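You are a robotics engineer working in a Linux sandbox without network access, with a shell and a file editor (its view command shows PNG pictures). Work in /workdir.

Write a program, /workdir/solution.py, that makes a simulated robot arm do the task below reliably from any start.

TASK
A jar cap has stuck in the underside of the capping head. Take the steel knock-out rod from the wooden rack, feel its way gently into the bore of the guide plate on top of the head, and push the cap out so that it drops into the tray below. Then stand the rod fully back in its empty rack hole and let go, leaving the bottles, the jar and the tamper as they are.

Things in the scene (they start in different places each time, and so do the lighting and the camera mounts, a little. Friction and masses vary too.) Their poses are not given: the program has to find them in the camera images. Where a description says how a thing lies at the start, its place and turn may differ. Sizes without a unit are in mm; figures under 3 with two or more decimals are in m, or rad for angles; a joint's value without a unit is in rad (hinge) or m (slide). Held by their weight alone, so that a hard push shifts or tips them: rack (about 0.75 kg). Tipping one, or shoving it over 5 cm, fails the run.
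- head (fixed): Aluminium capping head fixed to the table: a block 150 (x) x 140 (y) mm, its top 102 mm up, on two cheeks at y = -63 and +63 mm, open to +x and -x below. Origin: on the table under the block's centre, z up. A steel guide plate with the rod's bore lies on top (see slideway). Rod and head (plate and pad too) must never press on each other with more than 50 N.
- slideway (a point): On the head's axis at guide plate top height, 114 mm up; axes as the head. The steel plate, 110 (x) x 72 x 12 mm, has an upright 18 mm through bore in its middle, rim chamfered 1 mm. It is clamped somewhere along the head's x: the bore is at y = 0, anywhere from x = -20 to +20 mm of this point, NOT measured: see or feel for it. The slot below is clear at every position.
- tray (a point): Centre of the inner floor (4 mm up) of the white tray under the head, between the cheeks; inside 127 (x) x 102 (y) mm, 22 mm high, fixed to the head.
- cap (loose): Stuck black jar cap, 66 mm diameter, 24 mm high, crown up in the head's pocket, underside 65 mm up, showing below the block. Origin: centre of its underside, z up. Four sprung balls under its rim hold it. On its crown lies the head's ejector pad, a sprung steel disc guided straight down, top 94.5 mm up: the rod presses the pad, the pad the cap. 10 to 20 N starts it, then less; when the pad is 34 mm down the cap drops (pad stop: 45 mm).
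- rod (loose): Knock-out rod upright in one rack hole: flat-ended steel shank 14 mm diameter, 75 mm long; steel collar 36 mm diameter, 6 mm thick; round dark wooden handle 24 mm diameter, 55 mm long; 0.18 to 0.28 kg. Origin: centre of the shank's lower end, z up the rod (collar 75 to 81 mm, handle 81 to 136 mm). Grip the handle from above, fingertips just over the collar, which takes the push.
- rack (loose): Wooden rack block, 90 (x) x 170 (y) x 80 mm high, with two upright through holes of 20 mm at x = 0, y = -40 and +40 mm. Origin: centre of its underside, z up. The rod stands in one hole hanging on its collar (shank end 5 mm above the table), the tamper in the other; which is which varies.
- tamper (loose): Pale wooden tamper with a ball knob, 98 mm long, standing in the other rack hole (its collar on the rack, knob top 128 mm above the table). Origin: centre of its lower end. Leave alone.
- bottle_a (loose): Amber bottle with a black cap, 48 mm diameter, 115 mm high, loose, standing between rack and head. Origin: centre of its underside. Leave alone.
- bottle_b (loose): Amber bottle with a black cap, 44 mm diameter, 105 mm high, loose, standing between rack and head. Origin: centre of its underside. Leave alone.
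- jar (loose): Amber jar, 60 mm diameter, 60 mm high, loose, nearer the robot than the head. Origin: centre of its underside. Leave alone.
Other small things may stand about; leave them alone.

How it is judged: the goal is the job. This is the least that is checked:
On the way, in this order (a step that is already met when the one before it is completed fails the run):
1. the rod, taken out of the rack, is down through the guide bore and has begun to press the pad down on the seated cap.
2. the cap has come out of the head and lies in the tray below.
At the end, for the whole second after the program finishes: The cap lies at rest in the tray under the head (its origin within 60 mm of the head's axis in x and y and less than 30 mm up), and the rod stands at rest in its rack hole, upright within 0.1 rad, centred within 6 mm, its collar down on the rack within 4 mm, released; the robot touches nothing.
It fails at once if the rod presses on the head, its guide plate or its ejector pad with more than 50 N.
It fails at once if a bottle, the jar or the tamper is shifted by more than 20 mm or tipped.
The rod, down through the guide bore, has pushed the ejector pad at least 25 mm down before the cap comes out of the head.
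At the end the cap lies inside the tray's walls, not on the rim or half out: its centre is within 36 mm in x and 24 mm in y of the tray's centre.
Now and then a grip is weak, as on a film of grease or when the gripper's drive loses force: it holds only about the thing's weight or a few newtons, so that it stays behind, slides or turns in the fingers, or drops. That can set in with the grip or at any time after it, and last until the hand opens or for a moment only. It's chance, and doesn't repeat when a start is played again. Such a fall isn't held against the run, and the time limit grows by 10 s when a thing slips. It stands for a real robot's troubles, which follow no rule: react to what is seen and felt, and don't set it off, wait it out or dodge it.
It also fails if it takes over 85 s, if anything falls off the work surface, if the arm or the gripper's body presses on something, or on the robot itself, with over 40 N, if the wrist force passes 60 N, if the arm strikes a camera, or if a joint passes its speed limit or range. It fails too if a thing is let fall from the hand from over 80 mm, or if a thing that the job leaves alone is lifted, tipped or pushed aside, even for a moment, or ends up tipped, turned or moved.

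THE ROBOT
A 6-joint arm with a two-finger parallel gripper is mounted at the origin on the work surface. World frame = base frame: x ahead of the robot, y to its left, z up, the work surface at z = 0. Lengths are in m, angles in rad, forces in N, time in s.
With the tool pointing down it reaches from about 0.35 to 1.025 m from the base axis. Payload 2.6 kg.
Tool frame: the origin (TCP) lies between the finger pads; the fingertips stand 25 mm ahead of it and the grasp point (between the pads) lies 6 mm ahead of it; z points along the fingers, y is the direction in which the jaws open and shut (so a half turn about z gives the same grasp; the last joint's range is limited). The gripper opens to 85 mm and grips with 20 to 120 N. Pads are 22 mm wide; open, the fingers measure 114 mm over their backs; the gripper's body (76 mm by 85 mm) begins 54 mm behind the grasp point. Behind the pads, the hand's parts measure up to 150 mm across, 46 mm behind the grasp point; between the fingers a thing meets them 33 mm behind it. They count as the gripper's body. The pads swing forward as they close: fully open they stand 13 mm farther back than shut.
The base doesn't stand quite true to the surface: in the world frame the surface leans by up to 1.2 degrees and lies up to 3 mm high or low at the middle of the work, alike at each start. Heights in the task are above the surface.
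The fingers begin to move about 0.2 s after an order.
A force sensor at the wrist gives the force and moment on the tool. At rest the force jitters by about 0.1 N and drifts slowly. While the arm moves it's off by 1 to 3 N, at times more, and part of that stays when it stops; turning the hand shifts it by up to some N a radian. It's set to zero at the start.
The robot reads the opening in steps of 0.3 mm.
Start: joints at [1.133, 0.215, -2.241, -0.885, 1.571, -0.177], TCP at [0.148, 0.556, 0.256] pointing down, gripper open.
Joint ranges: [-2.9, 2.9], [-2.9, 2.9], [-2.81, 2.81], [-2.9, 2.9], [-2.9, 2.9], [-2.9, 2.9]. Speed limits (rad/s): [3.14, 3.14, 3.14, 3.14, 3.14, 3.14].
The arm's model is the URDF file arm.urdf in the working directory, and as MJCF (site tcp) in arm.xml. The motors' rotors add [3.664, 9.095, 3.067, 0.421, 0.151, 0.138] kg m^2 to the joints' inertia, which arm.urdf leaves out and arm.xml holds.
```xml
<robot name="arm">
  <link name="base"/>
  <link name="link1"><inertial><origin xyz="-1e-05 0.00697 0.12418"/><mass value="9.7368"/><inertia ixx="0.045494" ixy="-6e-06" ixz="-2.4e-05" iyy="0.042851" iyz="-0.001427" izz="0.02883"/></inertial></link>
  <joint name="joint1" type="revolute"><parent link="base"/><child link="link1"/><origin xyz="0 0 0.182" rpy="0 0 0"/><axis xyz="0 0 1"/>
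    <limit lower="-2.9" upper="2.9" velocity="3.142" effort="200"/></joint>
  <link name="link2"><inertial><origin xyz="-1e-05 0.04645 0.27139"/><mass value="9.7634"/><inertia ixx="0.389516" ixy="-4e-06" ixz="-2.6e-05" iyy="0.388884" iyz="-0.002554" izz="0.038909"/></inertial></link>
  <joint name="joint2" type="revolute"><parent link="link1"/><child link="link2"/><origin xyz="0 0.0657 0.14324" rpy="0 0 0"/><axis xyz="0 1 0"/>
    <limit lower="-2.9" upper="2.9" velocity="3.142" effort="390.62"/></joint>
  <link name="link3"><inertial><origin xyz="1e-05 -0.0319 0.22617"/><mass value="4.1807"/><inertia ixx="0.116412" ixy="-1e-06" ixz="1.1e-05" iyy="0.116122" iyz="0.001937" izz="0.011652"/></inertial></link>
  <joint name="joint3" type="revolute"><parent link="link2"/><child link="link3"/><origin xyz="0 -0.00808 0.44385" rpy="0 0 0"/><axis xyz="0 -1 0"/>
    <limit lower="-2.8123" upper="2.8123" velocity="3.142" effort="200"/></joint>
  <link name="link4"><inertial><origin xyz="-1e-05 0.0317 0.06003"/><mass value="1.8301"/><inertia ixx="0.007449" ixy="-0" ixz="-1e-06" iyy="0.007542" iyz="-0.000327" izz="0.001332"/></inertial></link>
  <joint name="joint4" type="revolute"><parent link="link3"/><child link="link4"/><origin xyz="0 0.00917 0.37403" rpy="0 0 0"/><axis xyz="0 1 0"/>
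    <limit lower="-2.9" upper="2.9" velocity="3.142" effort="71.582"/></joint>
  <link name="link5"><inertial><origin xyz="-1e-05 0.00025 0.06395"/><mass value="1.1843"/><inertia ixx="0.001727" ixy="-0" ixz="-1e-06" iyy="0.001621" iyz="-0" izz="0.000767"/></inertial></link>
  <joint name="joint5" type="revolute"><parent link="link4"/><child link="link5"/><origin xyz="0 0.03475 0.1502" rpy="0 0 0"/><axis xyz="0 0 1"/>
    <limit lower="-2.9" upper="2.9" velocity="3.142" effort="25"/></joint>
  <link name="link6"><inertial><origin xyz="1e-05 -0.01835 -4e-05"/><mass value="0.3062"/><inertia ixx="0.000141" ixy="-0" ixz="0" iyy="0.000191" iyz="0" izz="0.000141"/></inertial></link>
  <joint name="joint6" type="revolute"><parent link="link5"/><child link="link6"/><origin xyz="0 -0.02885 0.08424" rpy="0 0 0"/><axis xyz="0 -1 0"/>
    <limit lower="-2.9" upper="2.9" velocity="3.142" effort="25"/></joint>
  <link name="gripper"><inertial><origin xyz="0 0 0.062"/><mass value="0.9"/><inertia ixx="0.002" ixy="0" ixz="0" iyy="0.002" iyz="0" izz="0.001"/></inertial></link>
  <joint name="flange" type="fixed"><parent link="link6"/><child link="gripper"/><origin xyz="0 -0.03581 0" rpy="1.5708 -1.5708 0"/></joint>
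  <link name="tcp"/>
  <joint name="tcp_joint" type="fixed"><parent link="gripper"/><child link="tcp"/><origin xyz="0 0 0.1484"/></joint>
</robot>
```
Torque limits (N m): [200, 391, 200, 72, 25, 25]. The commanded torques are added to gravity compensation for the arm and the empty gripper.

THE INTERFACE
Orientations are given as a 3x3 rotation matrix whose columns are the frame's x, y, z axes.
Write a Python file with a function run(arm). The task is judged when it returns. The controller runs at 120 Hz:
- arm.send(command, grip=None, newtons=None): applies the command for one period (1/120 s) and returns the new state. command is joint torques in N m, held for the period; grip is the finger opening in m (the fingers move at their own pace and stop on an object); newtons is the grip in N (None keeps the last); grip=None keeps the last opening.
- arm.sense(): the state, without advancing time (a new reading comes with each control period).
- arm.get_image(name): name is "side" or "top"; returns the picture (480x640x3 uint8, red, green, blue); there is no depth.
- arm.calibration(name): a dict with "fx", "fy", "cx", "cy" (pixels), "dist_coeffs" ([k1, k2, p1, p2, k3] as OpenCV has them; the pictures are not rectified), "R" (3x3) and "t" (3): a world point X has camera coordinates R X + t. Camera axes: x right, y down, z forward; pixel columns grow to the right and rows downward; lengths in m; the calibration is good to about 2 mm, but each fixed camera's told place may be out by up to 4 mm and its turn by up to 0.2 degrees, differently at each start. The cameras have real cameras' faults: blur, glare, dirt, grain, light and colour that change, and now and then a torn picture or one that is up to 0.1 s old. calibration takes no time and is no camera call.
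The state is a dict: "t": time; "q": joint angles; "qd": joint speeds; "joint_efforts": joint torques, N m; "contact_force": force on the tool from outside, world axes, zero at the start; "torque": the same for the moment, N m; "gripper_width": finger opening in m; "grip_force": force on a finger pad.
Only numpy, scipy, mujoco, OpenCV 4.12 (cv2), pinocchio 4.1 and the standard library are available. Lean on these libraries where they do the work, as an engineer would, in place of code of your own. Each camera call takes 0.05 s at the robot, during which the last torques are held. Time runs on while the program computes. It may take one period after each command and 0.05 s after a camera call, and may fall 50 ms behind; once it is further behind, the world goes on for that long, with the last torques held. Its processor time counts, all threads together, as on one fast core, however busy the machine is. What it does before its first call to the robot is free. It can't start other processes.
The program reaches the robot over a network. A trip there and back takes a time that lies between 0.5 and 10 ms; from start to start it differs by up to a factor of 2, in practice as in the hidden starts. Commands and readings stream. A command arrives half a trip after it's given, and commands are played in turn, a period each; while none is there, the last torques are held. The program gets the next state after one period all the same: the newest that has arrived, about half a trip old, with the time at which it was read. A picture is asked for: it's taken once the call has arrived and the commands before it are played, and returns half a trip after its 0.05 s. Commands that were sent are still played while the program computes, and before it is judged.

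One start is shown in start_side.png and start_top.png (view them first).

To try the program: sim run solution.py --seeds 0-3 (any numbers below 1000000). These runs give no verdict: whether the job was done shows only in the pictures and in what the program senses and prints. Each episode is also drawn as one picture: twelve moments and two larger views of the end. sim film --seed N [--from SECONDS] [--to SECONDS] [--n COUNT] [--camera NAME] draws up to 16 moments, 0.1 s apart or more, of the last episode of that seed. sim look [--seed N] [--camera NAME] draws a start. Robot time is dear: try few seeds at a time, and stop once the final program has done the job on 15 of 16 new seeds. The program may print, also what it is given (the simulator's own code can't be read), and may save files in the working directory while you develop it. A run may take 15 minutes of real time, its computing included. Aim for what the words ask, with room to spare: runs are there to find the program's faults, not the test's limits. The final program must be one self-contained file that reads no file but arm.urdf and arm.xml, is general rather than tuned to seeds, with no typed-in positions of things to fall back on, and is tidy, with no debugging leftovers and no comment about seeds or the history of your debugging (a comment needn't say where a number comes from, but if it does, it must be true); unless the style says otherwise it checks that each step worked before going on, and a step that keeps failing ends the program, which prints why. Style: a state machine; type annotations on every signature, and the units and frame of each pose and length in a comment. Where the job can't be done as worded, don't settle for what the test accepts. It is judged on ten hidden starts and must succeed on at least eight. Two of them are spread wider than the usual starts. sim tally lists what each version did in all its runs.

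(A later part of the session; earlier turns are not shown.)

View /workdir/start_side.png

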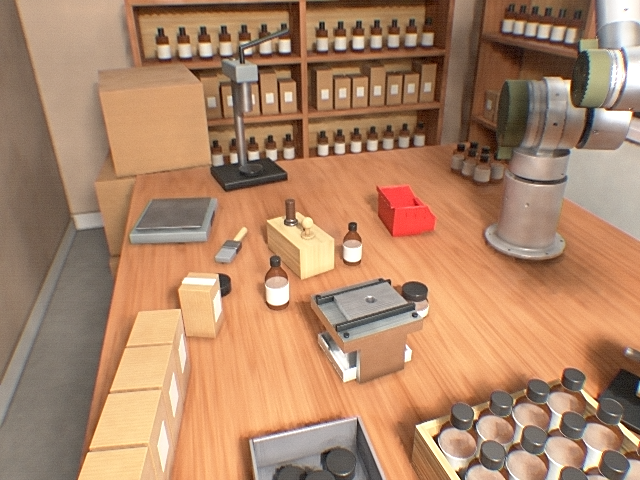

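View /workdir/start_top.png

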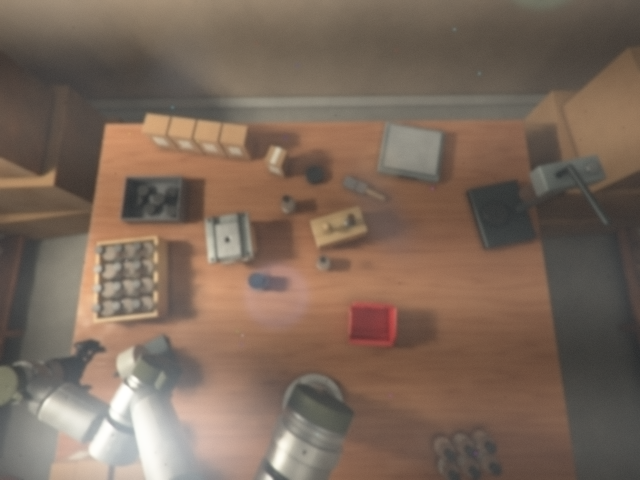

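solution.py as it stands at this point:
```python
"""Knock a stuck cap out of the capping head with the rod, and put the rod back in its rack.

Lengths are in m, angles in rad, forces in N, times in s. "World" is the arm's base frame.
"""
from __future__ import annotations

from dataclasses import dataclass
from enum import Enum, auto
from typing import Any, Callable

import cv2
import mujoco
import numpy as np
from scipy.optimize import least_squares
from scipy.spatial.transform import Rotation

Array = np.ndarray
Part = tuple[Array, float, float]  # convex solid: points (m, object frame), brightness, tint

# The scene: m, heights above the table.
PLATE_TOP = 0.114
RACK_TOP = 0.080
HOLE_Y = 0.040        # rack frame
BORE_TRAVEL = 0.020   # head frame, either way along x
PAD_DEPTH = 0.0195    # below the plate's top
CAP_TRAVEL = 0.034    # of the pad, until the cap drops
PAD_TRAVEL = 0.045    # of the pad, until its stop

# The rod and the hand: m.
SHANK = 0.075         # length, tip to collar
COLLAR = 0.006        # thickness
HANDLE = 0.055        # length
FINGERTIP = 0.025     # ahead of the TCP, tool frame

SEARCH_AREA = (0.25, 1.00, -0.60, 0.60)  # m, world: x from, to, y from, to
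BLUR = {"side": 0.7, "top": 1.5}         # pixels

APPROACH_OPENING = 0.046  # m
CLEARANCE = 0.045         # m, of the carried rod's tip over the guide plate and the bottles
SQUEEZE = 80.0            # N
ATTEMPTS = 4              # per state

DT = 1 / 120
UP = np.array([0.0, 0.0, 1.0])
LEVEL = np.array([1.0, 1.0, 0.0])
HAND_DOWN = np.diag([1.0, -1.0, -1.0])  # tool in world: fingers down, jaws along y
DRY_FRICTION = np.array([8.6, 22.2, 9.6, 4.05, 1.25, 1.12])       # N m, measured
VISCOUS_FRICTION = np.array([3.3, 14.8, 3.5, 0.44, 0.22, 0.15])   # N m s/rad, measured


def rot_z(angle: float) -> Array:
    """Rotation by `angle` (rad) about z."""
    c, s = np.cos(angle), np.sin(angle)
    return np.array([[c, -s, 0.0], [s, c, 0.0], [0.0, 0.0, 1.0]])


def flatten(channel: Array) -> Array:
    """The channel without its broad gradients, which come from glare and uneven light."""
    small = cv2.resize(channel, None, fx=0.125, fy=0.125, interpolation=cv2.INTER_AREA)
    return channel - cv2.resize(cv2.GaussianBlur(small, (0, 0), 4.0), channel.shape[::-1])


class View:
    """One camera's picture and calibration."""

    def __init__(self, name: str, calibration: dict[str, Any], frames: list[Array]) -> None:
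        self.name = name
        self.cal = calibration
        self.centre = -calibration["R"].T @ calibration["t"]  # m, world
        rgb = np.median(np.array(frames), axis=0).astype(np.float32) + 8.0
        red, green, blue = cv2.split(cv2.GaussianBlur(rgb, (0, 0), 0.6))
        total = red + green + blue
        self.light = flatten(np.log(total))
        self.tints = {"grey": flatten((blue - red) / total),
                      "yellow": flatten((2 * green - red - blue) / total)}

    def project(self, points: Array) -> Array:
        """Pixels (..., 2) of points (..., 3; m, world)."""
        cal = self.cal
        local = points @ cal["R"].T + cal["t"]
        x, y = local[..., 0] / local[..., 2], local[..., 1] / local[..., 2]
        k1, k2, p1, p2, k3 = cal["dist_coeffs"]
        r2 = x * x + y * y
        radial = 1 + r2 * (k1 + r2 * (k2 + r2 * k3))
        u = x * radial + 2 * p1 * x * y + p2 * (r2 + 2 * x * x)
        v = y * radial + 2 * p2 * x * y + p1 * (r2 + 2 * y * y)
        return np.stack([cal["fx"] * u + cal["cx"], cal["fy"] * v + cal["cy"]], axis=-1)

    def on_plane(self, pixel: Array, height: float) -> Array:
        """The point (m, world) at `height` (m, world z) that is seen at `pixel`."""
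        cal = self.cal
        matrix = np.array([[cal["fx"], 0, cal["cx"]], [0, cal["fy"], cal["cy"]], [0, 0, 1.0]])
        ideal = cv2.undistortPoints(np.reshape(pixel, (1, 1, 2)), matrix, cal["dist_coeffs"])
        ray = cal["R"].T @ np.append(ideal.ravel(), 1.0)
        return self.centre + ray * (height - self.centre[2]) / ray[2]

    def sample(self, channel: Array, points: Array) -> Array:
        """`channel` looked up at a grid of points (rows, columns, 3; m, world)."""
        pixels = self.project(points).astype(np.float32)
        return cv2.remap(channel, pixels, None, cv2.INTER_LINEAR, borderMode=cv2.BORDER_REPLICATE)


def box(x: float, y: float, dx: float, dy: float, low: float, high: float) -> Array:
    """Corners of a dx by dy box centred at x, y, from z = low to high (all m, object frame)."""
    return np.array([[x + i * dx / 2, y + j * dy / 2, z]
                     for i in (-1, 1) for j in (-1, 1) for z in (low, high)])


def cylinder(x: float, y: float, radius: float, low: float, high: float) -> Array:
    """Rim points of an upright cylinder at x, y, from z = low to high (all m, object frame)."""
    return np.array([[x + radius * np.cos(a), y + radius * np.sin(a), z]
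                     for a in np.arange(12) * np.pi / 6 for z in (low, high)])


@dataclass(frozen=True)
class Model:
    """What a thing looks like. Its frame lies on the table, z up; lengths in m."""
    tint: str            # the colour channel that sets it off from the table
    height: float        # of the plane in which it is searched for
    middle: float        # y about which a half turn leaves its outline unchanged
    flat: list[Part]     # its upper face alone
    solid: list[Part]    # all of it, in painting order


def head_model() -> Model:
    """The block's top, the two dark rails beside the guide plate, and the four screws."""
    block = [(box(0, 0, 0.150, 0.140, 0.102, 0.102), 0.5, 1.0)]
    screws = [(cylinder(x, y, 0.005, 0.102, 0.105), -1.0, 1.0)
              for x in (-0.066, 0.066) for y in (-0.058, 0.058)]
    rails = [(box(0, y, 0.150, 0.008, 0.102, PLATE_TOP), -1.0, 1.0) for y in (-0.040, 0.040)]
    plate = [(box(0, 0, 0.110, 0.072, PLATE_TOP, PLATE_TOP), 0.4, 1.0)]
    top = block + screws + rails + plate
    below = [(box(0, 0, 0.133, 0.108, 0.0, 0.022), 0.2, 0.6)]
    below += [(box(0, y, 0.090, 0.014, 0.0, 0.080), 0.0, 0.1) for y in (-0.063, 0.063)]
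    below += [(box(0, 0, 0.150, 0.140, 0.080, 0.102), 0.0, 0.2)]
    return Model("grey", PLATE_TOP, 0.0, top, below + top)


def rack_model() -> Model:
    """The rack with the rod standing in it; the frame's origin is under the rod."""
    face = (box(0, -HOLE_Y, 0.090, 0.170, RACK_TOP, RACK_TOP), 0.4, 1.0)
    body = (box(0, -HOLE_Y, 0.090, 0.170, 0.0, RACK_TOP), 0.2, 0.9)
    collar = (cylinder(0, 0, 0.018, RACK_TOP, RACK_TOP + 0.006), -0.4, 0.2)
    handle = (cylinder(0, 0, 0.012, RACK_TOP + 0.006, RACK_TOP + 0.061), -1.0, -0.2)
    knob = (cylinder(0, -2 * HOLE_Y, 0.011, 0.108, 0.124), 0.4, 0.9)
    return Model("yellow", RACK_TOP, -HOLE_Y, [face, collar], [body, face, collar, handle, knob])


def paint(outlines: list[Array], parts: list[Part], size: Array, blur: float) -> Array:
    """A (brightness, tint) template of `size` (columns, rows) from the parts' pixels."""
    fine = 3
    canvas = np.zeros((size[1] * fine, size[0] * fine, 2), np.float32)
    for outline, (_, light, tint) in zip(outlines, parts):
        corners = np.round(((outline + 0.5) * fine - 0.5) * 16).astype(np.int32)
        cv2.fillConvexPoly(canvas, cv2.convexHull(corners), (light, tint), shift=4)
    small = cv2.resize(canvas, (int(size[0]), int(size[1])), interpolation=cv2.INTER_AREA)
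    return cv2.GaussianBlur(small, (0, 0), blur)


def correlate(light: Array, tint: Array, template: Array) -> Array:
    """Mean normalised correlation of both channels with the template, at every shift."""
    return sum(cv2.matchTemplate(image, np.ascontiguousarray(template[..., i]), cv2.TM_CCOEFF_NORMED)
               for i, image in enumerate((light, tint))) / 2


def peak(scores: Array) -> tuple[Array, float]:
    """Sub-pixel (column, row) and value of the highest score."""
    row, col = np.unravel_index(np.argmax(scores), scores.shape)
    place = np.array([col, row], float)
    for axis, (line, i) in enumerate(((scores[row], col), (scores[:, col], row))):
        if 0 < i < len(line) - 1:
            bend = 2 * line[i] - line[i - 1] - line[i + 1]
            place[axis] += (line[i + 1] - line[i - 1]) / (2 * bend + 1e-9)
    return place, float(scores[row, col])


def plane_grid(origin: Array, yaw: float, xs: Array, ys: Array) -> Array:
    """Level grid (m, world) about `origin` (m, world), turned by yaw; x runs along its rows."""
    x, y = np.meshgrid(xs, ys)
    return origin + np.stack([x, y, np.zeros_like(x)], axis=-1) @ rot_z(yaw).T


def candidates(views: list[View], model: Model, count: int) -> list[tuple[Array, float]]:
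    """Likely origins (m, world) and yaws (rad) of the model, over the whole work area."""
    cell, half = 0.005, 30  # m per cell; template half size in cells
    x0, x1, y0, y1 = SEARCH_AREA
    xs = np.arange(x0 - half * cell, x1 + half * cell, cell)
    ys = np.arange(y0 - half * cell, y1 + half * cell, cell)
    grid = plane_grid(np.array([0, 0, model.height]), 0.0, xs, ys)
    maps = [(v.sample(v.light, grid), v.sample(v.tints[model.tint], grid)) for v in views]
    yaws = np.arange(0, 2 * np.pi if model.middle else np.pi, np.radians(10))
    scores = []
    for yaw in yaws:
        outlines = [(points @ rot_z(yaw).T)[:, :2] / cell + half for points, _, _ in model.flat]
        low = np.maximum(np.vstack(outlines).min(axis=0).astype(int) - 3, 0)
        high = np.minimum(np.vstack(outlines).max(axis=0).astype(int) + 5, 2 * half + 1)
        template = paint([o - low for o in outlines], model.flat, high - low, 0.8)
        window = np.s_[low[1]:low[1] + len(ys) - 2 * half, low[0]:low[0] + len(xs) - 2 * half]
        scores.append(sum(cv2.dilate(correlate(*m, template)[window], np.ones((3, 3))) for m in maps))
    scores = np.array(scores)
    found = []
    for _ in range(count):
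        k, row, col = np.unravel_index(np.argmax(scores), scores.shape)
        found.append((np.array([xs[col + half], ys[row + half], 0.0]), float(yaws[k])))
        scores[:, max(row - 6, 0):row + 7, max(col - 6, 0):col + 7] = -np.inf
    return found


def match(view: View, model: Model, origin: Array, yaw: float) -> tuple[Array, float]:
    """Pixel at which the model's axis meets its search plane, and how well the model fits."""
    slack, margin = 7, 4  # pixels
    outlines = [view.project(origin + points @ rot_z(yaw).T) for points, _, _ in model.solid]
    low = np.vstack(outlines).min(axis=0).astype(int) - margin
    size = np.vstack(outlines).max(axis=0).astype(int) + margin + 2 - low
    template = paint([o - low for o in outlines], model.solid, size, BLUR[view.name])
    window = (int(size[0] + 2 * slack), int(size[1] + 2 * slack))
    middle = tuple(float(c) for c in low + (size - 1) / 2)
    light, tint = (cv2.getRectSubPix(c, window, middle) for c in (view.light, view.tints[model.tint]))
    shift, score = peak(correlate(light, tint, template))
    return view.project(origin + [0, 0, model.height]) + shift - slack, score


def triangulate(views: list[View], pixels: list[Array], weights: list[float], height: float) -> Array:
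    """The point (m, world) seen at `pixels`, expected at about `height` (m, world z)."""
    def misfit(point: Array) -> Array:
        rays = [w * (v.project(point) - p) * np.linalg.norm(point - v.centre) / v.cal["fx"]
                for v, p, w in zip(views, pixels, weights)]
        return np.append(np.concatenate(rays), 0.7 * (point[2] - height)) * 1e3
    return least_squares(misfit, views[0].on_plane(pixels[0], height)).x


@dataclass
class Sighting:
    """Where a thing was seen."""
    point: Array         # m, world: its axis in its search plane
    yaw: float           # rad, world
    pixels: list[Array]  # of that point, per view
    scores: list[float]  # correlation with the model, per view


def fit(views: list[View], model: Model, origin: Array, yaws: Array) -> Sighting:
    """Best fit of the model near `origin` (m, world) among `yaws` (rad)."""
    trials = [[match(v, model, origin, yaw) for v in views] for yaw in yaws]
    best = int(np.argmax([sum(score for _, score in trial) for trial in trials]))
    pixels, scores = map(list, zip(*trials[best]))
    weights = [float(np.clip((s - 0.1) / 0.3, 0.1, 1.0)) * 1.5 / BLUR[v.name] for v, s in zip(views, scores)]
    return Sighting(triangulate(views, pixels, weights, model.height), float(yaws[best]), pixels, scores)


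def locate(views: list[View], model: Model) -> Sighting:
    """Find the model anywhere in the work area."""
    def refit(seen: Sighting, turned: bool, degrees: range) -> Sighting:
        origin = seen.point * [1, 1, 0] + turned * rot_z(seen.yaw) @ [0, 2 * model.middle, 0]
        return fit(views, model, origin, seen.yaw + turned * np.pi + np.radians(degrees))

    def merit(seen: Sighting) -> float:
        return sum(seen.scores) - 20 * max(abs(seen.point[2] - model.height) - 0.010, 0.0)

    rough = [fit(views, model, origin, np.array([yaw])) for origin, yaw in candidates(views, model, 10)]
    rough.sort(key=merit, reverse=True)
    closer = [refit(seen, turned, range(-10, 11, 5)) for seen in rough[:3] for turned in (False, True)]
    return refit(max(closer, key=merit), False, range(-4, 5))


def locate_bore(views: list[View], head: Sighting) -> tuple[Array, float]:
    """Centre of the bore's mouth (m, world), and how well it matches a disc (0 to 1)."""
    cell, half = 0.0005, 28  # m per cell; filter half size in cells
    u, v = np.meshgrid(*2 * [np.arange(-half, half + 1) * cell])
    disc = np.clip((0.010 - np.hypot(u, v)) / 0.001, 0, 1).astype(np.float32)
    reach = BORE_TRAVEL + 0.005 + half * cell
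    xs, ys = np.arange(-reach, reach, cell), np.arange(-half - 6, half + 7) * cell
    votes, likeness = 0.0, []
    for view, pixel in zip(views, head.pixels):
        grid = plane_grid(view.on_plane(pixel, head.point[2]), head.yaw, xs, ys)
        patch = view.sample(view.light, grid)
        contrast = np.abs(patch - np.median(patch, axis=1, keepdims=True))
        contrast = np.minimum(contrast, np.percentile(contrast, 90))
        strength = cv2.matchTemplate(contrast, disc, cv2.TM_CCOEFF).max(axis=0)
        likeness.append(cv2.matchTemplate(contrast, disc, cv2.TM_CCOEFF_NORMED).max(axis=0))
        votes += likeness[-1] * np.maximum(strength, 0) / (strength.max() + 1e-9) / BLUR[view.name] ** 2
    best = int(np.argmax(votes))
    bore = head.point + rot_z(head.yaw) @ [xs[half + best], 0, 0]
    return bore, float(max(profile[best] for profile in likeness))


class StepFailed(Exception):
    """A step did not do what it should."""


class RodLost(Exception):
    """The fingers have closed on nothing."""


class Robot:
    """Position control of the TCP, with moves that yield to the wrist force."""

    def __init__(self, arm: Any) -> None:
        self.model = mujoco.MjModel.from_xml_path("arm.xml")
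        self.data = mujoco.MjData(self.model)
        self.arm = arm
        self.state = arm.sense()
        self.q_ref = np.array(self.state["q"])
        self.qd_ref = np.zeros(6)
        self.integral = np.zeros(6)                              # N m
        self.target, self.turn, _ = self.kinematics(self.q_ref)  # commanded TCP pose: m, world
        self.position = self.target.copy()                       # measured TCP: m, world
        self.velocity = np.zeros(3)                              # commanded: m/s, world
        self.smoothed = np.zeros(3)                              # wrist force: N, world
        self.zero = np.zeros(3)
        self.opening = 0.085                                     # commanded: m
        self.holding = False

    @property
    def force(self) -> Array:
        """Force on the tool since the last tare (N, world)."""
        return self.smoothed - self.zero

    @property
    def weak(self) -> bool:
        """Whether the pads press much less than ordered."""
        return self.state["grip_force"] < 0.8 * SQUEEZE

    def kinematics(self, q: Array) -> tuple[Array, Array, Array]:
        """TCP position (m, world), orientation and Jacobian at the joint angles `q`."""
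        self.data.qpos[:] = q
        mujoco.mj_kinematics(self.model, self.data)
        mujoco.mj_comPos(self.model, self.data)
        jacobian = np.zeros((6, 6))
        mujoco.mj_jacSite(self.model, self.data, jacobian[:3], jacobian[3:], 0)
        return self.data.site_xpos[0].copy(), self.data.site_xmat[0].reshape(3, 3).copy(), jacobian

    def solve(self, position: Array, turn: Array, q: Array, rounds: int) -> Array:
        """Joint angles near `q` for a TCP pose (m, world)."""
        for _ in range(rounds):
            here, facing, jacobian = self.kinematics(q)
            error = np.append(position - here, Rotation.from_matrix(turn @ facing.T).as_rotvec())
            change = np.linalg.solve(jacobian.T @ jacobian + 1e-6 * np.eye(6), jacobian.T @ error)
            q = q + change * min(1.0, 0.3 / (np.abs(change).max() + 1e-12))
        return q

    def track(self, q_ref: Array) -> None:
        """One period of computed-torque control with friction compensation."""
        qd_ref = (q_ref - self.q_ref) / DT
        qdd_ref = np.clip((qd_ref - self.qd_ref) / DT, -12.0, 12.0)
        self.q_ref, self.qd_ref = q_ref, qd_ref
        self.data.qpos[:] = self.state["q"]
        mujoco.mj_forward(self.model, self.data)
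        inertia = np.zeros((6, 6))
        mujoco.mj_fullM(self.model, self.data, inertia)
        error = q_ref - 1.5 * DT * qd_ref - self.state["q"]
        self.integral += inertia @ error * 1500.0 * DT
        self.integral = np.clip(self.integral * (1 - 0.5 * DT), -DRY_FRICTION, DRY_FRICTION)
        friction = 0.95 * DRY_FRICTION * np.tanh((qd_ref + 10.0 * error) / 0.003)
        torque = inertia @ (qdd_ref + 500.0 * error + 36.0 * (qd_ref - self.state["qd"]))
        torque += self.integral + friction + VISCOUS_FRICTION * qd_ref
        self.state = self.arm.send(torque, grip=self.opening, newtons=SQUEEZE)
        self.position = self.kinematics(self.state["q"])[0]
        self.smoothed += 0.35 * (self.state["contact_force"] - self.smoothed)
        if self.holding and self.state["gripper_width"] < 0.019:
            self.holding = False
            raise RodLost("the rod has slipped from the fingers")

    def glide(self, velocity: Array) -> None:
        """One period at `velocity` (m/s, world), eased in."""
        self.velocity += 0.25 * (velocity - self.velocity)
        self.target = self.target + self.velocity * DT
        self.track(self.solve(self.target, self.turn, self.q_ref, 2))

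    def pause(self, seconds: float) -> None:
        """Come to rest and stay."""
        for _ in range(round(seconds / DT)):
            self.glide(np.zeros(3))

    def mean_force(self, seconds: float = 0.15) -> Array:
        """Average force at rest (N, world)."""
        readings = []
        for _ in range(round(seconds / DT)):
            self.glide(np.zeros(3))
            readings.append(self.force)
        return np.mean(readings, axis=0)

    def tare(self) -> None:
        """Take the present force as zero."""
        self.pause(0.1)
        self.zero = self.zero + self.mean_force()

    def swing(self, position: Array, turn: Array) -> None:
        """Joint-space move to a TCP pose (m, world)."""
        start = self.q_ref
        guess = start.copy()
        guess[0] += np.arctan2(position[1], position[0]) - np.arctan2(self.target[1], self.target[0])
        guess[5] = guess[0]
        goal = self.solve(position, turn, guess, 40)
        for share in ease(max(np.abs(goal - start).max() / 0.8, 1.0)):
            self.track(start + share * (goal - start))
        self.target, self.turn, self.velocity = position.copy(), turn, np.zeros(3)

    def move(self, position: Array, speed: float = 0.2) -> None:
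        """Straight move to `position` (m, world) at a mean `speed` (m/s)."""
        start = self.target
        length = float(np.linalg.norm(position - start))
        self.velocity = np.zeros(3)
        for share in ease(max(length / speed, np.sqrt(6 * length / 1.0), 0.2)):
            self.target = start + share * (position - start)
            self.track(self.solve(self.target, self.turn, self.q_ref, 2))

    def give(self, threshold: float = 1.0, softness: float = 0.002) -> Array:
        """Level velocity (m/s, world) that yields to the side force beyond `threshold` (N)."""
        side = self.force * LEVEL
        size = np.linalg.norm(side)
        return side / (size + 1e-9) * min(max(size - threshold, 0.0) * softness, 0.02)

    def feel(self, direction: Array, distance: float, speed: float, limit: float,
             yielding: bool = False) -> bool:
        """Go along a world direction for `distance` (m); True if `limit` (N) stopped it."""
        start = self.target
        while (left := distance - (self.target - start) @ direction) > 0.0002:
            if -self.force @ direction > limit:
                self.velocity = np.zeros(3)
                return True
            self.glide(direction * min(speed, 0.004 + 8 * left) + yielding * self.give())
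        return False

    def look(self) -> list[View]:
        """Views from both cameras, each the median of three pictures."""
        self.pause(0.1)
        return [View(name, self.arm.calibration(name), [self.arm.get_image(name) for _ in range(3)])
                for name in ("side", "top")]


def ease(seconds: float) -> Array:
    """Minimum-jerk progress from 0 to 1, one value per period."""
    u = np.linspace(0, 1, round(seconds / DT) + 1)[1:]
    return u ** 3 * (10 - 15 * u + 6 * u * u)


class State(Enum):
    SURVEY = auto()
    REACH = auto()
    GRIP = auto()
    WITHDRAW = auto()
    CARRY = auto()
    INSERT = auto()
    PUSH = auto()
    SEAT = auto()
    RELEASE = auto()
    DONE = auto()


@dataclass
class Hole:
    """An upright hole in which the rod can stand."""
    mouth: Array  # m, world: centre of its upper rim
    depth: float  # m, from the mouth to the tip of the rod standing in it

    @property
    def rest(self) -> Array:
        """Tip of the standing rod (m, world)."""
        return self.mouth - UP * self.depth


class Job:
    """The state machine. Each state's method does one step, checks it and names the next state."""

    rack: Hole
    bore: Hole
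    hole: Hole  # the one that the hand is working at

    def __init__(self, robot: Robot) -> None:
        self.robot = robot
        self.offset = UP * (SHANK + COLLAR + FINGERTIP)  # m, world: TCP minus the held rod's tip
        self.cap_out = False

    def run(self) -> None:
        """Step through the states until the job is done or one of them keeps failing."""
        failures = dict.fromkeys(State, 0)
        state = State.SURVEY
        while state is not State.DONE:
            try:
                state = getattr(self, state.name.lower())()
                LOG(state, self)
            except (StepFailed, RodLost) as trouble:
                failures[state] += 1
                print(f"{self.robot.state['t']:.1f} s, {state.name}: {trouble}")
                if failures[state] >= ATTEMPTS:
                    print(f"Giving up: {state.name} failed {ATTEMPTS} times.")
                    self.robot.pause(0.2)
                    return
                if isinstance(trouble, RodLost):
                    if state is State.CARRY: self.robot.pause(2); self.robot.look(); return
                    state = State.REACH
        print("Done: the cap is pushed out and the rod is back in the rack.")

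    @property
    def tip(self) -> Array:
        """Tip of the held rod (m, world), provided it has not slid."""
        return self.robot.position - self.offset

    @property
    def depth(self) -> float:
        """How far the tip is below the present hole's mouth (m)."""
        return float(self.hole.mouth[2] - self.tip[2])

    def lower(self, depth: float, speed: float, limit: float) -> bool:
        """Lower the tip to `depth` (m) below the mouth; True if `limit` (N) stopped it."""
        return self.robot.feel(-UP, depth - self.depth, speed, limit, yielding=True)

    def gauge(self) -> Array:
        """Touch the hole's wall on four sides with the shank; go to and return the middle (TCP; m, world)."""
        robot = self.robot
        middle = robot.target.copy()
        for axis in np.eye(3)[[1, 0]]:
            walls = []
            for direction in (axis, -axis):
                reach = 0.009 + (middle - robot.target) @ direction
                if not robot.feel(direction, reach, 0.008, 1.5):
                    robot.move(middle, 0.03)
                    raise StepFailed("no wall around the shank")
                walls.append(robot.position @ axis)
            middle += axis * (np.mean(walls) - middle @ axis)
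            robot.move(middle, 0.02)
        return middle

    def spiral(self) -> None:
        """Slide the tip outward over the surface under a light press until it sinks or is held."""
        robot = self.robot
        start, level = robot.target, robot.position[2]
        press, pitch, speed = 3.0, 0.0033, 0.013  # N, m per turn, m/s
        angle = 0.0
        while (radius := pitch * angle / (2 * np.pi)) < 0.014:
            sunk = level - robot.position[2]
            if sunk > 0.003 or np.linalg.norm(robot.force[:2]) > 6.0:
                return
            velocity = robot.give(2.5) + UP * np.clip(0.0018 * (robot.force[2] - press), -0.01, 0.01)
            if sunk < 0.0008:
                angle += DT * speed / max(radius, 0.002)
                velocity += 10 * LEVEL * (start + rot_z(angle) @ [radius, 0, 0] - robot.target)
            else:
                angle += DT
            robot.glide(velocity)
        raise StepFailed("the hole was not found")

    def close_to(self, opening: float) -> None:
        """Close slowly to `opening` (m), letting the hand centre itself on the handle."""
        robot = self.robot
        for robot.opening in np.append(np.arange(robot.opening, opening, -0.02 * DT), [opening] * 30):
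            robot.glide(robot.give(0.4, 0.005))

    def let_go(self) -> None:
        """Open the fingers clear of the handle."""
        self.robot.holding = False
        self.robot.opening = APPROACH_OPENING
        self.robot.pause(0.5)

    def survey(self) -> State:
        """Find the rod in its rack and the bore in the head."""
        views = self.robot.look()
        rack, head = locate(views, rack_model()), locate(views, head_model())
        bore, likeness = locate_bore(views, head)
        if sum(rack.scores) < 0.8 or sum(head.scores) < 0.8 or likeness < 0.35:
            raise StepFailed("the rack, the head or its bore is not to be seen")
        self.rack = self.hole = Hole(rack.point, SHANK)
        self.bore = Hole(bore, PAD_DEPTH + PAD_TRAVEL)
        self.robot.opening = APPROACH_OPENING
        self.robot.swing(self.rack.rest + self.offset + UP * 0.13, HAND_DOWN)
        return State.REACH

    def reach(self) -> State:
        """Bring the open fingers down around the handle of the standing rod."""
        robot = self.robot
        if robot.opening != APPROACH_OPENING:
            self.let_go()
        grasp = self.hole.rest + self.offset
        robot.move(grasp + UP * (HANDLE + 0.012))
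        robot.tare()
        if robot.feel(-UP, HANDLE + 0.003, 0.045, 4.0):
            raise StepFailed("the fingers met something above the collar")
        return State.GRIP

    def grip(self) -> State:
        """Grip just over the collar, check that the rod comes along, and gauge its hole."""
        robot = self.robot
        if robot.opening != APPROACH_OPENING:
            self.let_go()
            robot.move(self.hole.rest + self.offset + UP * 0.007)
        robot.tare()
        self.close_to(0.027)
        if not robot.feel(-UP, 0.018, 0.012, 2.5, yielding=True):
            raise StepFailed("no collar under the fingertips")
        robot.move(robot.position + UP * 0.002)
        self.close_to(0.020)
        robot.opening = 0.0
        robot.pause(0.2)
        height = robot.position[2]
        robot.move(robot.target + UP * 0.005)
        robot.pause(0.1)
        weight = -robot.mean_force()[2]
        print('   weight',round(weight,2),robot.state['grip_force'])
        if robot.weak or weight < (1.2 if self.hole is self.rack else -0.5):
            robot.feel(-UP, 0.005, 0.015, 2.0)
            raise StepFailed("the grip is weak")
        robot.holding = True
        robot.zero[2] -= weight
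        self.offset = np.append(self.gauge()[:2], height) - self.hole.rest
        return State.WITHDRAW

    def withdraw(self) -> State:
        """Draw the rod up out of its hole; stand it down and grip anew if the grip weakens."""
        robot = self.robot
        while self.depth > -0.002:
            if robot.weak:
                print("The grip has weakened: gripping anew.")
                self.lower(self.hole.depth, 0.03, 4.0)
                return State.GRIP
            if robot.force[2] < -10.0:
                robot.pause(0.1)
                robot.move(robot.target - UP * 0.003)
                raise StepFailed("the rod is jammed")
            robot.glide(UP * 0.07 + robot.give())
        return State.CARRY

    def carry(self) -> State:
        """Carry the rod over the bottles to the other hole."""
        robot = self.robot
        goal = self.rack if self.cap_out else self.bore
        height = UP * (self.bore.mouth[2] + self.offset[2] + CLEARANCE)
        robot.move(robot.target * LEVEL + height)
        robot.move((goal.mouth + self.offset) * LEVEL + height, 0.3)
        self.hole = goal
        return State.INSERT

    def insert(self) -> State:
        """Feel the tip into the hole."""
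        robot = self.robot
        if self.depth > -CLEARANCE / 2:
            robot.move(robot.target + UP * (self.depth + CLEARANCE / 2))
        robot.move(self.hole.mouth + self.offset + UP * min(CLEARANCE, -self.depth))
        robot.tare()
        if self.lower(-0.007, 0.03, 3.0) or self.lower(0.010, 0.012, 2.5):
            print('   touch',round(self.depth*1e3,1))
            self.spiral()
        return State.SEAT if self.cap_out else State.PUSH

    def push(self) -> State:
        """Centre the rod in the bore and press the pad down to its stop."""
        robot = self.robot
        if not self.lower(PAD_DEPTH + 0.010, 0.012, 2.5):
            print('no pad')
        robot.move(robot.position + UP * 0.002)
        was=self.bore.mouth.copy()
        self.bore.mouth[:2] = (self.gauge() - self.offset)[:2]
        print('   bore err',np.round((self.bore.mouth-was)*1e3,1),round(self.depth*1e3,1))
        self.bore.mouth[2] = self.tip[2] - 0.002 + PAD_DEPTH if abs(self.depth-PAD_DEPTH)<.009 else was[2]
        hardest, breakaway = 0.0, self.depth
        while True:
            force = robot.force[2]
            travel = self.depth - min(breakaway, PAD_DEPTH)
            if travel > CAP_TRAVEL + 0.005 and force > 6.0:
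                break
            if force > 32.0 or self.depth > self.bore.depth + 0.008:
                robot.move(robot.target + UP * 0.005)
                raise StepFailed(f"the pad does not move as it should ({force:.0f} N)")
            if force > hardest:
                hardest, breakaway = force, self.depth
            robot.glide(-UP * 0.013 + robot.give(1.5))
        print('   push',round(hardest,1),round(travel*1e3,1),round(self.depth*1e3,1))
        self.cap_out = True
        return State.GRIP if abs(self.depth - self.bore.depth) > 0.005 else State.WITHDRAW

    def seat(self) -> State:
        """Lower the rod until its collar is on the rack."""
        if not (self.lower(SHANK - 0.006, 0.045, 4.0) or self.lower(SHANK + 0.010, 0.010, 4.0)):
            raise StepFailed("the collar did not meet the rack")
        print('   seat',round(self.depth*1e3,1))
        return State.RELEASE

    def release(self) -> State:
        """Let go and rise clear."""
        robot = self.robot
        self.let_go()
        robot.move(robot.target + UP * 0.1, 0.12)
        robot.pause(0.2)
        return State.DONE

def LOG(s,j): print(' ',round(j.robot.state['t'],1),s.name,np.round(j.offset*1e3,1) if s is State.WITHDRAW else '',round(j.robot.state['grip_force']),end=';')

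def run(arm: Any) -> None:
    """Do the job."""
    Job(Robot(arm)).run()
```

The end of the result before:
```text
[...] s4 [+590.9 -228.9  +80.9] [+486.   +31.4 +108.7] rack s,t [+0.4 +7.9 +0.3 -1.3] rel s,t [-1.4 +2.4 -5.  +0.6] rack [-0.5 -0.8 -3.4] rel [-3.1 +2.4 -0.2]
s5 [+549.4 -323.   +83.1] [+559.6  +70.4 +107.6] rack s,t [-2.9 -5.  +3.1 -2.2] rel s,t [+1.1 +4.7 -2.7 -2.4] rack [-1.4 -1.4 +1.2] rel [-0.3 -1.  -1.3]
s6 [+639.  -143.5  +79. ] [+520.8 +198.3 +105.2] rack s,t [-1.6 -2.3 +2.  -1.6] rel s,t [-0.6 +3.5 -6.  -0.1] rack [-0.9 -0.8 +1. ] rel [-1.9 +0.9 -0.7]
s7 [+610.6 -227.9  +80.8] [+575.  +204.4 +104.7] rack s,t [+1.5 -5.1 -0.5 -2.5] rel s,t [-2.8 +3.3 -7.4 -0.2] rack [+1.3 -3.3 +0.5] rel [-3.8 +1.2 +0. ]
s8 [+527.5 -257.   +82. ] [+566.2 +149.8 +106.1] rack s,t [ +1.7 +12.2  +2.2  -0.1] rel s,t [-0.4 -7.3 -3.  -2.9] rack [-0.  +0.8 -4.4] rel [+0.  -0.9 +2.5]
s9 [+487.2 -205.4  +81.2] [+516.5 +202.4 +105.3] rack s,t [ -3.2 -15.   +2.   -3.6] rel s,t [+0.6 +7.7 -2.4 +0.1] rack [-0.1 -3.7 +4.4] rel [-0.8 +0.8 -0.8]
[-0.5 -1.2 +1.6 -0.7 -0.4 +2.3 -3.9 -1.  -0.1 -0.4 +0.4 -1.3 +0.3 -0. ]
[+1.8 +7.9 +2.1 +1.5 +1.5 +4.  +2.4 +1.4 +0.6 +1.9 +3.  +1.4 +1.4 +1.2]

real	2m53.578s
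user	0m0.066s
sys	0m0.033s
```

```bash
cd /workdir; cat > part_job.py <<'E'


@dataclass
class Hole:
    """An upright hole in which the rod can stand."""
    mouth: Array  # m, world: centre of its upper rim
    depth: float  # m, from the mouth down to the tip of the rod standing in it

    @property
    def grasp(self) -> Array:
        """TCP position (m, world) for holding the rod that stands here."""
        return self.mouth + UP * (TIP_TO_TCP - self.depth)


def tap_pattern() -> list[Array]:
    """Level offsets (m, world) on three hexagonal rings around a spot, inner ring first."""
    corners = [rot_z(k * np.pi / 3) @ [TAP_SPACING, 0, 0] for k in range(8)]
    return [ring * corners[k] + step * corners[k + 2]
            for ring in (1, 2, 3) for k in range(6) for step in range(ring)]


class Job:
    """The state machine. Each state's method does one step, checks it and names the next state."""

    rack: Hole
    bore: Hole
    hole: Hole  # the one that the hand is working at

    def __init__(self, robot: Robot) -> None:
        self.robot = robot
        self.cap_out = False

    def run(self) -> None:
        """Step through the states until the job is done or one of them keeps failing."""
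        steps: dict[State, Callable[[], State]] = {
            State.SURVEY: self.survey, State.REACH: self.reach, State.GRIP: self.grip,
            State.WITHDRAW: self.withdraw, State.CARRY: self.carry, State.INSERT: self.insert,
            State.PUSH: self.push, State.SEAT: self.seat, State.RELEASE: self.release,
            State.RECOVER: self.recover,
        }
        failures = dict.fromkeys(State, 0)
        state = State.SURVEY
        while state not in (State.DONE, State.STOPPED):
            try:
                state = steps[state]()
            except StepFailed as trouble:
                print(f"{self.robot.state['t']:.1f} s, {state.name}: {trouble}")
                failures[state] += 1
                if failures[state] < ATTEMPTS:
                    state = trouble.then or state
                else:
                    print(f"{state.name} has failed {ATTEMPTS} times.")
                    state = State.STOPPED
        self.robot.holding = False
        self.robot.pause(0.2)
        print("Done: the cap is pushed out and the rod is back in the rack."
              if state is State.DONE else "Stopped: the job is not done.")

    # ---- Helpers

    @property
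    def depth(self) -> float:
        """How far the tip is below the present hole's mouth (m), provided the rod has not slid."""
        return float(self.hole.mouth[2] + TIP_TO_TCP - self.robot.position[2])

    def lower(self, depth: float, speed: float, limit: float) -> bool:
        """Lower the tip to `depth` (m) at `speed` (m/s); True if `limit` (N) stopped it."""
        return self.robot.feel(-UP, depth - self.depth, speed, limit, yielding=True)

    def close_to(self, opening: float) -> None:
        """Close slowly to `opening` (m), letting the hand centre itself on the handle."""
        robot = self.robot
        ramp = np.arange(robot.opening, opening, -0.02 * DT)
        for width in np.append(ramp, np.full(30, opening)):
            robot.opening = float(width)
            robot.glide(robot.give(0.4, 0.005))

    def open_to(self, opening: float) -> None:
        """Let go of the rod and open to `opening` (m)."""
        self.robot.holding = False
        self.robot.opening = opening
        self.robot.pause(0.6)

    def gauge(self) -> Array:
        """Touch the rack hole's wall on four sides; go to its middle and return that (TCP; m, world)."""
        robot = self.robot
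        middle = robot.target.copy()
        for axis in np.eye(3)[[1, 0]]:
            walls = []
            for direction in (axis, -axis):
                reach = 0.009 + (middle - robot.target) @ direction
                if not robot.feel(direction, reach, 0.008, 1.5):
                    robot.move(middle, 0.03)
                    raise StepFailed("the shank met no wall; the rod may have turned in the fingers")
                walls.append(robot.position @ axis)
            middle += axis * (np.mean(walls) - middle @ axis)
            robot.move(middle, 0.02)
        return middle

    def sinks(self, level: float) -> bool:
        """Press lightly, following any chamfer; True if the TCP gets well below `level` (m, world z)."""
        robot = self.robot
        for tick in range(round(1.2 / DT)):
            sunk = level - robot.position[2]
            if sunk > 0.003:
                return True
            if sunk < 0.0004 and tick * DT > 0.25:
                break
            press = np.clip(0.002 * (robot.force[2] - 4.0), -0.01, 0.01)
            robot.glide(UP * press + robot.give(0.5, 0.004))
        return False

    def tap_around(self) -> None:
        """From a touch beside the hole, tap outward until the tip sinks in or is held by the wall."""
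        robot = self.robot
        start = robot.position.copy()
        if self.sinks(start[2]):
            return
        for offset in tap_pattern():
            robot.move(robot.target * LEVEL + UP * (start[2] + 0.002))
            step = (start + offset - robot.target) * LEVEL
            length = float(np.linalg.norm(step))
            if robot.feel(step / length, length, 0.02, 4.0):
                return
            robot.feel(-UP, 0.006, 0.012, 2.5, yielding=True)
            if self.sinks(start[2]):
                return
        raise StepFailed("the hole was not found")

    # ---- States

    def survey(self) -> State:
        """Find the rod in its rack and the bore in the head, and go over the rod."""
        views = self.robot.look()
        rack, head = locate(views, rack_model()), locate(views, head_model())
        bore, likeness = locate_bore(views, head)
        if sum(rack.scores) < 0.8 or sum(head.scores) < 0.8 or likeness < 0.35:
            raise StepFailed("the rack, the head or its bore is not to be seen")
        self.rack = self.hole = Hole(rack.point, SHANK)
        self.bore = Hole(bore, PAD_DEPTH)
        self.robot.opening = WIDE
        self.robot.swing(self.rack.grasp + UP * 0.13)
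        return State.REACH

    def reach(self) -> State:
        """Bring the open fingers down around the handle of the standing rod."""
        robot = self.robot
        robot.move(self.hole.grasp + UP * (HANDLE + 0.012))
        robot.tare()
        if robot.feel(-UP, HANDLE + 0.002, 0.045, 4.0):
            raise StepFailed("the fingers met something above the collar")
        return State.GRIP

    def grip(self) -> State:
        """Grip just over the collar and check the hold; in the rack, feel out the hole's true place."""
        robot = self.robot
        if robot.opening != WIDE:
            self.open_to(AJAR)
            robot.move(robot.target + UP * 0.003)
        robot.tare()
        self.close_to(LOOSE)
        if not self.lower(self.hole.depth + 0.012, 0.012, 2.5):
            raise StepFailed("there is no collar under the fingertips")
        robot.move(robot.position + UP * COLLAR_GAP)
        self.close_to(0.020)
        robot.opening = 0.0
        robot.pause(0.2)
        if robot.state["gripper_width"] < EMPTY:
            raise StepFailed("there is no handle between the fingers")
        robot.holding, robot.weakened = True, False
        height = robot.position[2]
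        robot.move(robot.target + UP * 0.005)
        robot.pause(0.1)
        weight = -robot.mean_force()[2]
        # In the bore the pad's spring bears most of the weight, so it tells nothing there.
        if robot.weakened or (self.hole is self.rack and weight < 1.1):
            robot.feel(-UP, 0.005, 0.015, 2.0)
            raise StepFailed("the grip is weak")
        robot.zero[2] -= weight
        if self.hole is self.bore:
            return State.WITHDRAW if self.cap_out else State.PUSH
        if self.cap_out:
            return State.SEAT
        # The cameras' error is much the same at both holes, so one touch corrects both.
        error = np.append(self.gauge()[:2], height) - self.rack.grasp
        self.rack.mouth += error
        self.bore.mouth += error
        return State.WITHDRAW

    def withdraw(self) -> State:
        """Draw the rod up out of its hole; stand it down again if the grip weakens."""
        robot = self.robot
        while self.depth > -0.002:
            if robot.weakened:
                self.lower(self.hole.depth, 0.03, 4.0)
                raise StepFailed("the grip has weakened", then=State.GRIP)
            if robot.force[2] < -8.0:
                robot.move(robot.position - UP * 0.003)
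                raise StepFailed("the rod is jammed")
            robot.glide(UP * 0.07 + robot.give())
        return State.CARRY

    def carry(self) -> State:
        """Carry the rod over the tamper and the bottles to the other hole."""
        robot = self.robot
        goal = self.rack if self.cap_out else self.bore
        height = UP * (self.bore.mouth[2] + TIP_TO_TCP + CLEARANCE)
        robot.move(robot.target * LEVEL + height)
        robot.move(goal.mouth * LEVEL + height, 0.3)
        self.hole = goal
        return State.INSERT

    def insert(self) -> State:
        """Feel the tip into the hole, from high enough up to allow for a rod that has slid."""
        robot = self.robot
        above = self.hole.mouth + UP * (TIP_TO_TCP + CLEARANCE)
        if robot.target[2] < above[2] - 0.001:
            robot.move(robot.target * LEVEL + above * UP)
        robot.move(above)
        robot.tare()
        if self.lower(-0.007, 0.03, 3.0) or self.lower(0.008, 0.012, 2.5):
            self.tap_around()
        return State.SEAT if self.cap_out else State.PUSH

    def push(self) -> State:
        """Press the pad down, past the point where the cap drops, until its stop is felt."""
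        robot = self.robot
        self.lower(PAD_DEPTH + 0.008, 0.013, 2.5)
        self.bore.mouth[:2] = robot.position[:2]
        # Travel counts from where the cap breaks loose, which holds even if the rod has slid.
        hardest, breakaway = 8.0, self.depth
        while True:
            force = robot.force[2]
            travel = self.depth - min(breakaway, PAD_DEPTH + 0.006)
            if travel > CAP_TRAVEL + 0.003 and force > 7.0:
                break
            if force > 30.0 or travel > PAD_TRAVEL + 0.006:
                raise StepFailed(f"the pad does not move as it should ({force:.0f} N)", then=State.INSERT)
            if force > hardest:
                hardest, breakaway = force, self.depth
            robot.glide(-UP * 0.013 + robot.give())
        self.cap_out = True
        self.bore.depth = PAD_DEPTH + PAD_TRAVEL
        slid = self.depth < self.bore.depth - 0.008
        robot.move(robot.position + UP * 0.001)
        if slid or robot.weakened:
            raise StepFailed("the cap is out, but the rod is not held well", then=State.GRIP)
        return State.WITHDRAW

    def seat(self) -> State:
        """Lower the rod until its collar is on the rack."""
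        if not (self.lower(SHANK - 0.006, 0.045, 4.0) or self.lower(SHANK + 0.010, 0.010, 4.0)):
            raise StepFailed("the collar did not meet the rack", then=State.INSERT)
        if self.depth < SHANK - HANDLE:
            raise StepFailed("the rod is not down in the hole", then=State.INSERT)
        return State.RELEASE

    def release(self) -> State:
        """Let go, feel that the collar is down on the rack, and rise clear."""
        robot = self.robot
        self.open_to(LOOSE)
        robot.move(robot.target + UP * 0.002)
        robot.tare()
        touched = self.lower(SHANK + 0.008, 0.012, 2.5)
        if not touched or abs(self.depth - SHANK - COLLAR_GAP) > 0.003:
            raise StepFailed("the collar is not down on the rack", then=State.GRIP)
        robot.move(robot.position + UP * 0.004)
        self.open_to(WIDE)
        robot.move(robot.target + UP * 0.1, 0.12)
        return State.DONE

    def recover(self) -> State:
        """After losing the rod: go back for it if it was over a hole, where it will be standing."""
        self.open_to(WIDE)
        for hole in (self.rack, self.bore):
            if np.linalg.norm((self.robot.position - hole.mouth)[:2]) < 0.015:
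                self.hole = hole
                return State.REACH
        print("The rod fell between the holes, and this program cannot pick up a lying rod.")
        return State.STOPPED


def run(arm: Any) -> None:
    """Do the job."""
    Job(Robot(arm)).run()
E
python - <<'E'
s=open('part_head.py').read()
a=s.index('# The rod and'); b=s.index('DT = 1')
s=s[:a]+'''# The rod and the hand: m.
SHANK = 0.075         # length, tip to collar
COLLAR = 0.006        # thickness
HANDLE = 0.055        # length
FINGERTIP = 0.025     # ahead of the TCP, tool frame
COLLAR_GAP = 0.002    # left between fingertips and collar
TIP_TO_TCP = SHANK + COLLAR + COLLAR_GAP + FINGERTIP

# Finger openings: m.
WIDE = 0.054          # passes the handle despite the cameras' error, clear of the tamper
AJAR = 0.034          # off the handle, still over the collar
LOOSE = 0.027         # slides along the handle
EMPTY = 0.019         # less than this, and the handle is gone

SQUEEZE = 80.0        # N
CLEARANCE = 0.045     # m, of the carried rod's tip over the guide plate
TAP_SPACING = 0.004   # m; leaves no spot farther from a tap than the bore's play plus chamfer
ATTEMPTS = 4          # per state

SEARCH_AREA = (0.25, 1.00, -0.60, 0.60)  # m, world: x from, to, y from, to
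BLUR = {"side": 0.7, "top": 1.5}         # pixels

'''+s[b:]
s=s.replace("# The scene: m, heights above the table.","# The scene: m, with heights above the table.")
s+='''# ======== Seeing

'''
open('part_head.py','w').write(s)

s=open('part_ctl.py').read()
a=s.index('class StepFailed'); b=s.index('class Robot')
s=s[:a]+'''# ======== Moving

class State(Enum):
    """The steps of the job."""
    SURVEY = auto()
    REACH = auto()
    GRIP = auto()
    WITHDRAW = auto()
    CARRY = auto()
    INSERT = auto()
    PUSH = auto()
    SEAT = auto()
    RELEASE = auto()
    RECOVER = auto()
    DONE = auto()
    STOPPED = auto()


class StepFailed(Exception):
    """A step did not do what it should. `then` is the state to go on in; None repeats the step."""

    def __init__(self, reason: str, then: State | None = None) -> None:
        super().__init__(reason)
        self.then = then


'''+s[b:]
a=s.index('    @property\n    def weak'); b=s.index('    def kinematics')
s=s[:a]+s[b:]
s=s.replace('''        if self.holding and self.state["gripper_width"] < 0.019:
            self.holding = False
            raise RodLost("the rod has slipped from the fingers")
''','''        if self.holding:
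            self.weakened |= bool(self.state["grip_force"] < 0.9 * SQUEEZE)
            if self.state["gripper_width"] < EMPTY:
                self.holding = False
                self.velocity = self.kinematics(q_ref)[2][:3] @ qd_ref
                raise StepFailed("the rod has slipped from the fingers", then=State.RECOVER)
''')
s=s.replace('''        self.holding = False

    @property''','''        self.holding = False                                     # the rod should be in the hand
        self.weakened = False                                    # the grip has sagged since closing

    @property''')
s=s.replace("        self.zero = np.zeros(3)\n","        self.zero = np.zeros(3)                                  # its tare: N, world\n")
s=s.replace('''    def swing(self, position: Array, turn: Array) -> None:
        """Joint-space move to a TCP pose (m, world)."""''','''    def swing(self, position: Array) -> None:
        """Joint-space move around the base to `position` (m, world), ending in HAND_DOWN."""''')
s=s.replace("guess[5] = guess[0]\n","guess[5] = guess[0]  # the last joint undoes the base's turn\n").replace("self.solve(position, turn, guess, 40)","self.solve(position, HAND_DOWN, guess, 40)").replace("position.copy(), turn, np","position.copy(), HAND_DOWN, np")
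s=s.replace("np.sqrt(6 * length / 1.0), 0.2)):","np.sqrt(6 * length), 0.2)):  # under 1 m/s^2")
s=s.replace('''        self.velocity += 0.25 * (velocity - self.velocity)
''','''        self.velocity += np.clip(0.25 * (velocity - self.velocity), -2.5 * DT, 2.5 * DT)
''')
s=s.replace('"""One period of computed-torque control with friction compensation."""','"""One period of computed-torque control towards `q_ref` (rad), watching the grip."""')
s=s.replace('''qd_ref - self.state["q"]
''','''qd_ref - self.state["q"]  # the reading lags the command
''')
s=s.replace('''yields to the side force beyond `threshold` (N)."""''','''yields to side force over `threshold` (N), by m/s per N."""''')
s=s.replace('''"""Go along a world direction for `distance` (m); True if `limit` (N) stopped it."""''','''"""Go `distance` (m) along a world direction at `speed` (m/s); True if `limit` (N) stopped it."""''')
open('part_ctl.py','w').write(s)
s=open('part_job.py').read()
open('part_job.py','w').write(s.replace("\n\n@dataclass","\n\n# ======== The job\n\n@dataclass",1))
E
cat > part_dbg.py <<'E'


_run=run
def run(arm):
    import pickle,time
    L=[];IM=[];T=[]; inj={}
    tr=Robot.track
    def track(self,q):
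        o=self.opening
        if 'tick' in inj: inj['tick'](self)
        try: tr(self,q)
        finally:
            self.opening=o
            s=self.state; L.append(np.r_[s['t'],self.target,self.position,self.force,s['torque'],s['gripper_width'],s['grip_force'],s['contact_force'],s['q']])
    Robot.track=track
    vi=View.__init__
    def init(self,n,c,f): IM.append((n,c,f,len(L))); vi(self,n,c,f)
    View.__init__=init
    def wrap(n):
        f=getattr(Job,n)
        def g(self):
            if n in inj: inj.pop(n)(self)
            try: return f(self)
            finally: T.append('%s %.1f d%.1f'%(n,self.robot.state['t'],self.depth*1e3))
        setattr(Job,n,g)
    for n in 'survey reach grip withdraw carry insert tap_around push seat release recover'.split(): wrap(n)
    j=Job(Robot(arm))
    #INJECT
    try: j.run()
    finally:
      A=np.array(L); w=(A[:,13]<.026)&(A[:,13]>.019)&(A[:,14]<72); run_=np.convolve(w,np.ones(30),'same')>=29
      n=time.time_ns()%10**7
      print('; '.join(T)); print('weak at',np.round(A[1:,0][np.diff(run_*1)>0],1),'log',n)
      pickle.dump((A,IM,j.rack.mouth,j.bore.mouth,np.array([0,0,.1075])),open('/workdir/logs/s%d.pk'%n,'wb'))
E
cat > go.sh <<'E'
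cat part_head.py part_vis.py part_ctl.py part_job.py > solution.py; cat solution.py part_dbg.py > dbg.py
f=dbg.py
if [ -n "$2" ]; then sed -e "/#INJECT/r $2" dbg.py > dbg_$2; f=dbg_$2; fi
sim run $f --seeds $1
E
cat > i1.py <<'E'
    # wrong bore guess, rod let go during withdrawal from the bore, wrong rack guess
    def a(j): j.bore.mouth[:2]+=[-.006,.005]
    inj['carry']=a
    def tick(r):
        if j.cap_out and j.hole is j.bore and 'z' not in inj and j.depth<.050: inj['z']=r.state['t']
        if 'z' in inj and r.state['t']<inj['z']+.95: r.opening=.028
        if 'z' in inj and r.state['t']<inj['z']+1.5: r.weakened=False; r.state['grip_force']=80
        if 'z' in inj and r.state['t']<inj['z']+1.5 and r.holding: globals()['SQUEEZE_']=1
    inj['tick']=tick
E
cat > i1.py <<'E'
    def a(j): j.bore.mouth[:2]+=[-.006,.005]
    inj['carry']=a
    def tick(r):
        if j.cap_out and j.hole is j.bore and 'z' not in inj and j.depth<.050:
            inj['z']=r.state['t']; j.rack.mouth[:2]+=[.003,-.004]
        if 'z' in inj and r.state['t']<inj['z']+1.1: r.opening=.028
    inj['tick']=tick
    def b(j):
        Robot.weakened=property(lambda s:False,lambda s,v:None)
    inj['push']=b
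E
cat > i2.py <<'E'
    def a(j):
        r=j.robot; r.holding=False; r.move(r.target-UP*.004); r.opening=.028; r.pause(.5); r.move(r.target+UP*.022); r.opening=0; r.pause(.7); r.holding=True
    inj['withdraw']=a
E
bash go.sh 20 i1.py; bash go.sh 21-22 i2.py
```

```text
seed 20: ran (80.61 s, 0.51 s of it while the program computed)
  peaks (forces smoothed over 0.04 s; joint_speed as a share of its limit): {'wrist_N': 10.37, 'joint_speed': 0.48}
  printed:
    58.6 s, CARRY: the rod has slipped from the fingers
    Done: the cap is pushed out and the rod is back in the rack.
    survey 3.1 d-54.8; reach 5.4 d64.4; grip 13.4 d70.0; withdraw 14.5 d-2.3; carry 16.5 d-45.0; tap_around 52.1 d0.5; insert 52.1 d0.5; push 57.1 d60.1; withdraw 58.0 d-2.1; carry 58.6 d-45.5; recover 59.2 d-45.2; reach 61.4 d54.0; grip 65.4 d56.8; withdraw 66.3 d-2.3; carry 68.1 d-69.3; tap_around 73.8 d4.1; insert 73.8 d4.1; seat 76.1 d74.9; release 79.1 d-26.0
    weak at [] log 172210
seed 20 drawn, picture: /workdir/pics/film_39_20.png
1 run
seed 21: ran (46.37 s, 0.52 s of it while the program computed)
  peaks (forces smoothed over 0.04 s; joint_speed as a share of its limit): {'wrist_N': 11.51, 'joint_speed': 0.48}
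  printed:
    9.9 s, GRIP: the grip is weak
    28.1 s, PUSH: the cap is out, but the rod is not held well
    Done: the cap is pushed out and the rod is back in the rack.
    survey 2.8 d-55.1; reach 5.1 d64.3; grip 9.9 d76.2; grip 16.2 d70.0; withdraw 18.8 d-2.2; carry 20.7 d-45.0; tap_around 23.1 d-19.2; insert 23.1 d-19.2; push 28.1 d40.6; grip 33.7 d59.6; withdraw 34.6 d-2.3; carry 36.4 d-72.7; insert 39.7 d8.0; seat 41.9 d75.2; release 44.9 d-26.0
    weak at [9.1] log 3666236
seed 22: ran (47.53 s, 0.53 s of it while the program computed)
  peaks (forces smoothed over 0.04 s; joint_speed as a share of its limit): {'wrist_N': 13.83, 'joint_speed': 0.48}
  printed:
    10.0 s, GRIP: the grip is weak
    28.9 s, PUSH: the cap is out, but the rod is not held well
    Done: the cap is pushed out and the rod is back in the rack.
    survey 2.9 d-55.1; reach 5.1 d64.3; grip 10.0 d76.2; grip 17.1 d70.0; withdraw 19.6 d-2.3; carry 21.8 d-44.8; tap_around 25.3 d-4.6; insert 25.3 d-4.6; push 28.9 d38.0; grip 34.7 d59.4; withdraw 35.6 d-2.4; carry 37.6 d-72.5; insert 40.8 d8.0; seat 43.0 d75.2; release 46.0 d-25.9
    weak at [ 9.1 24.1] log 2036001
seed 21 drawn, picture: /workdir/pics/film_41_21.png
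seed 22 drawn, picture: /workdir/pics/film_41_22.png
2 run
```

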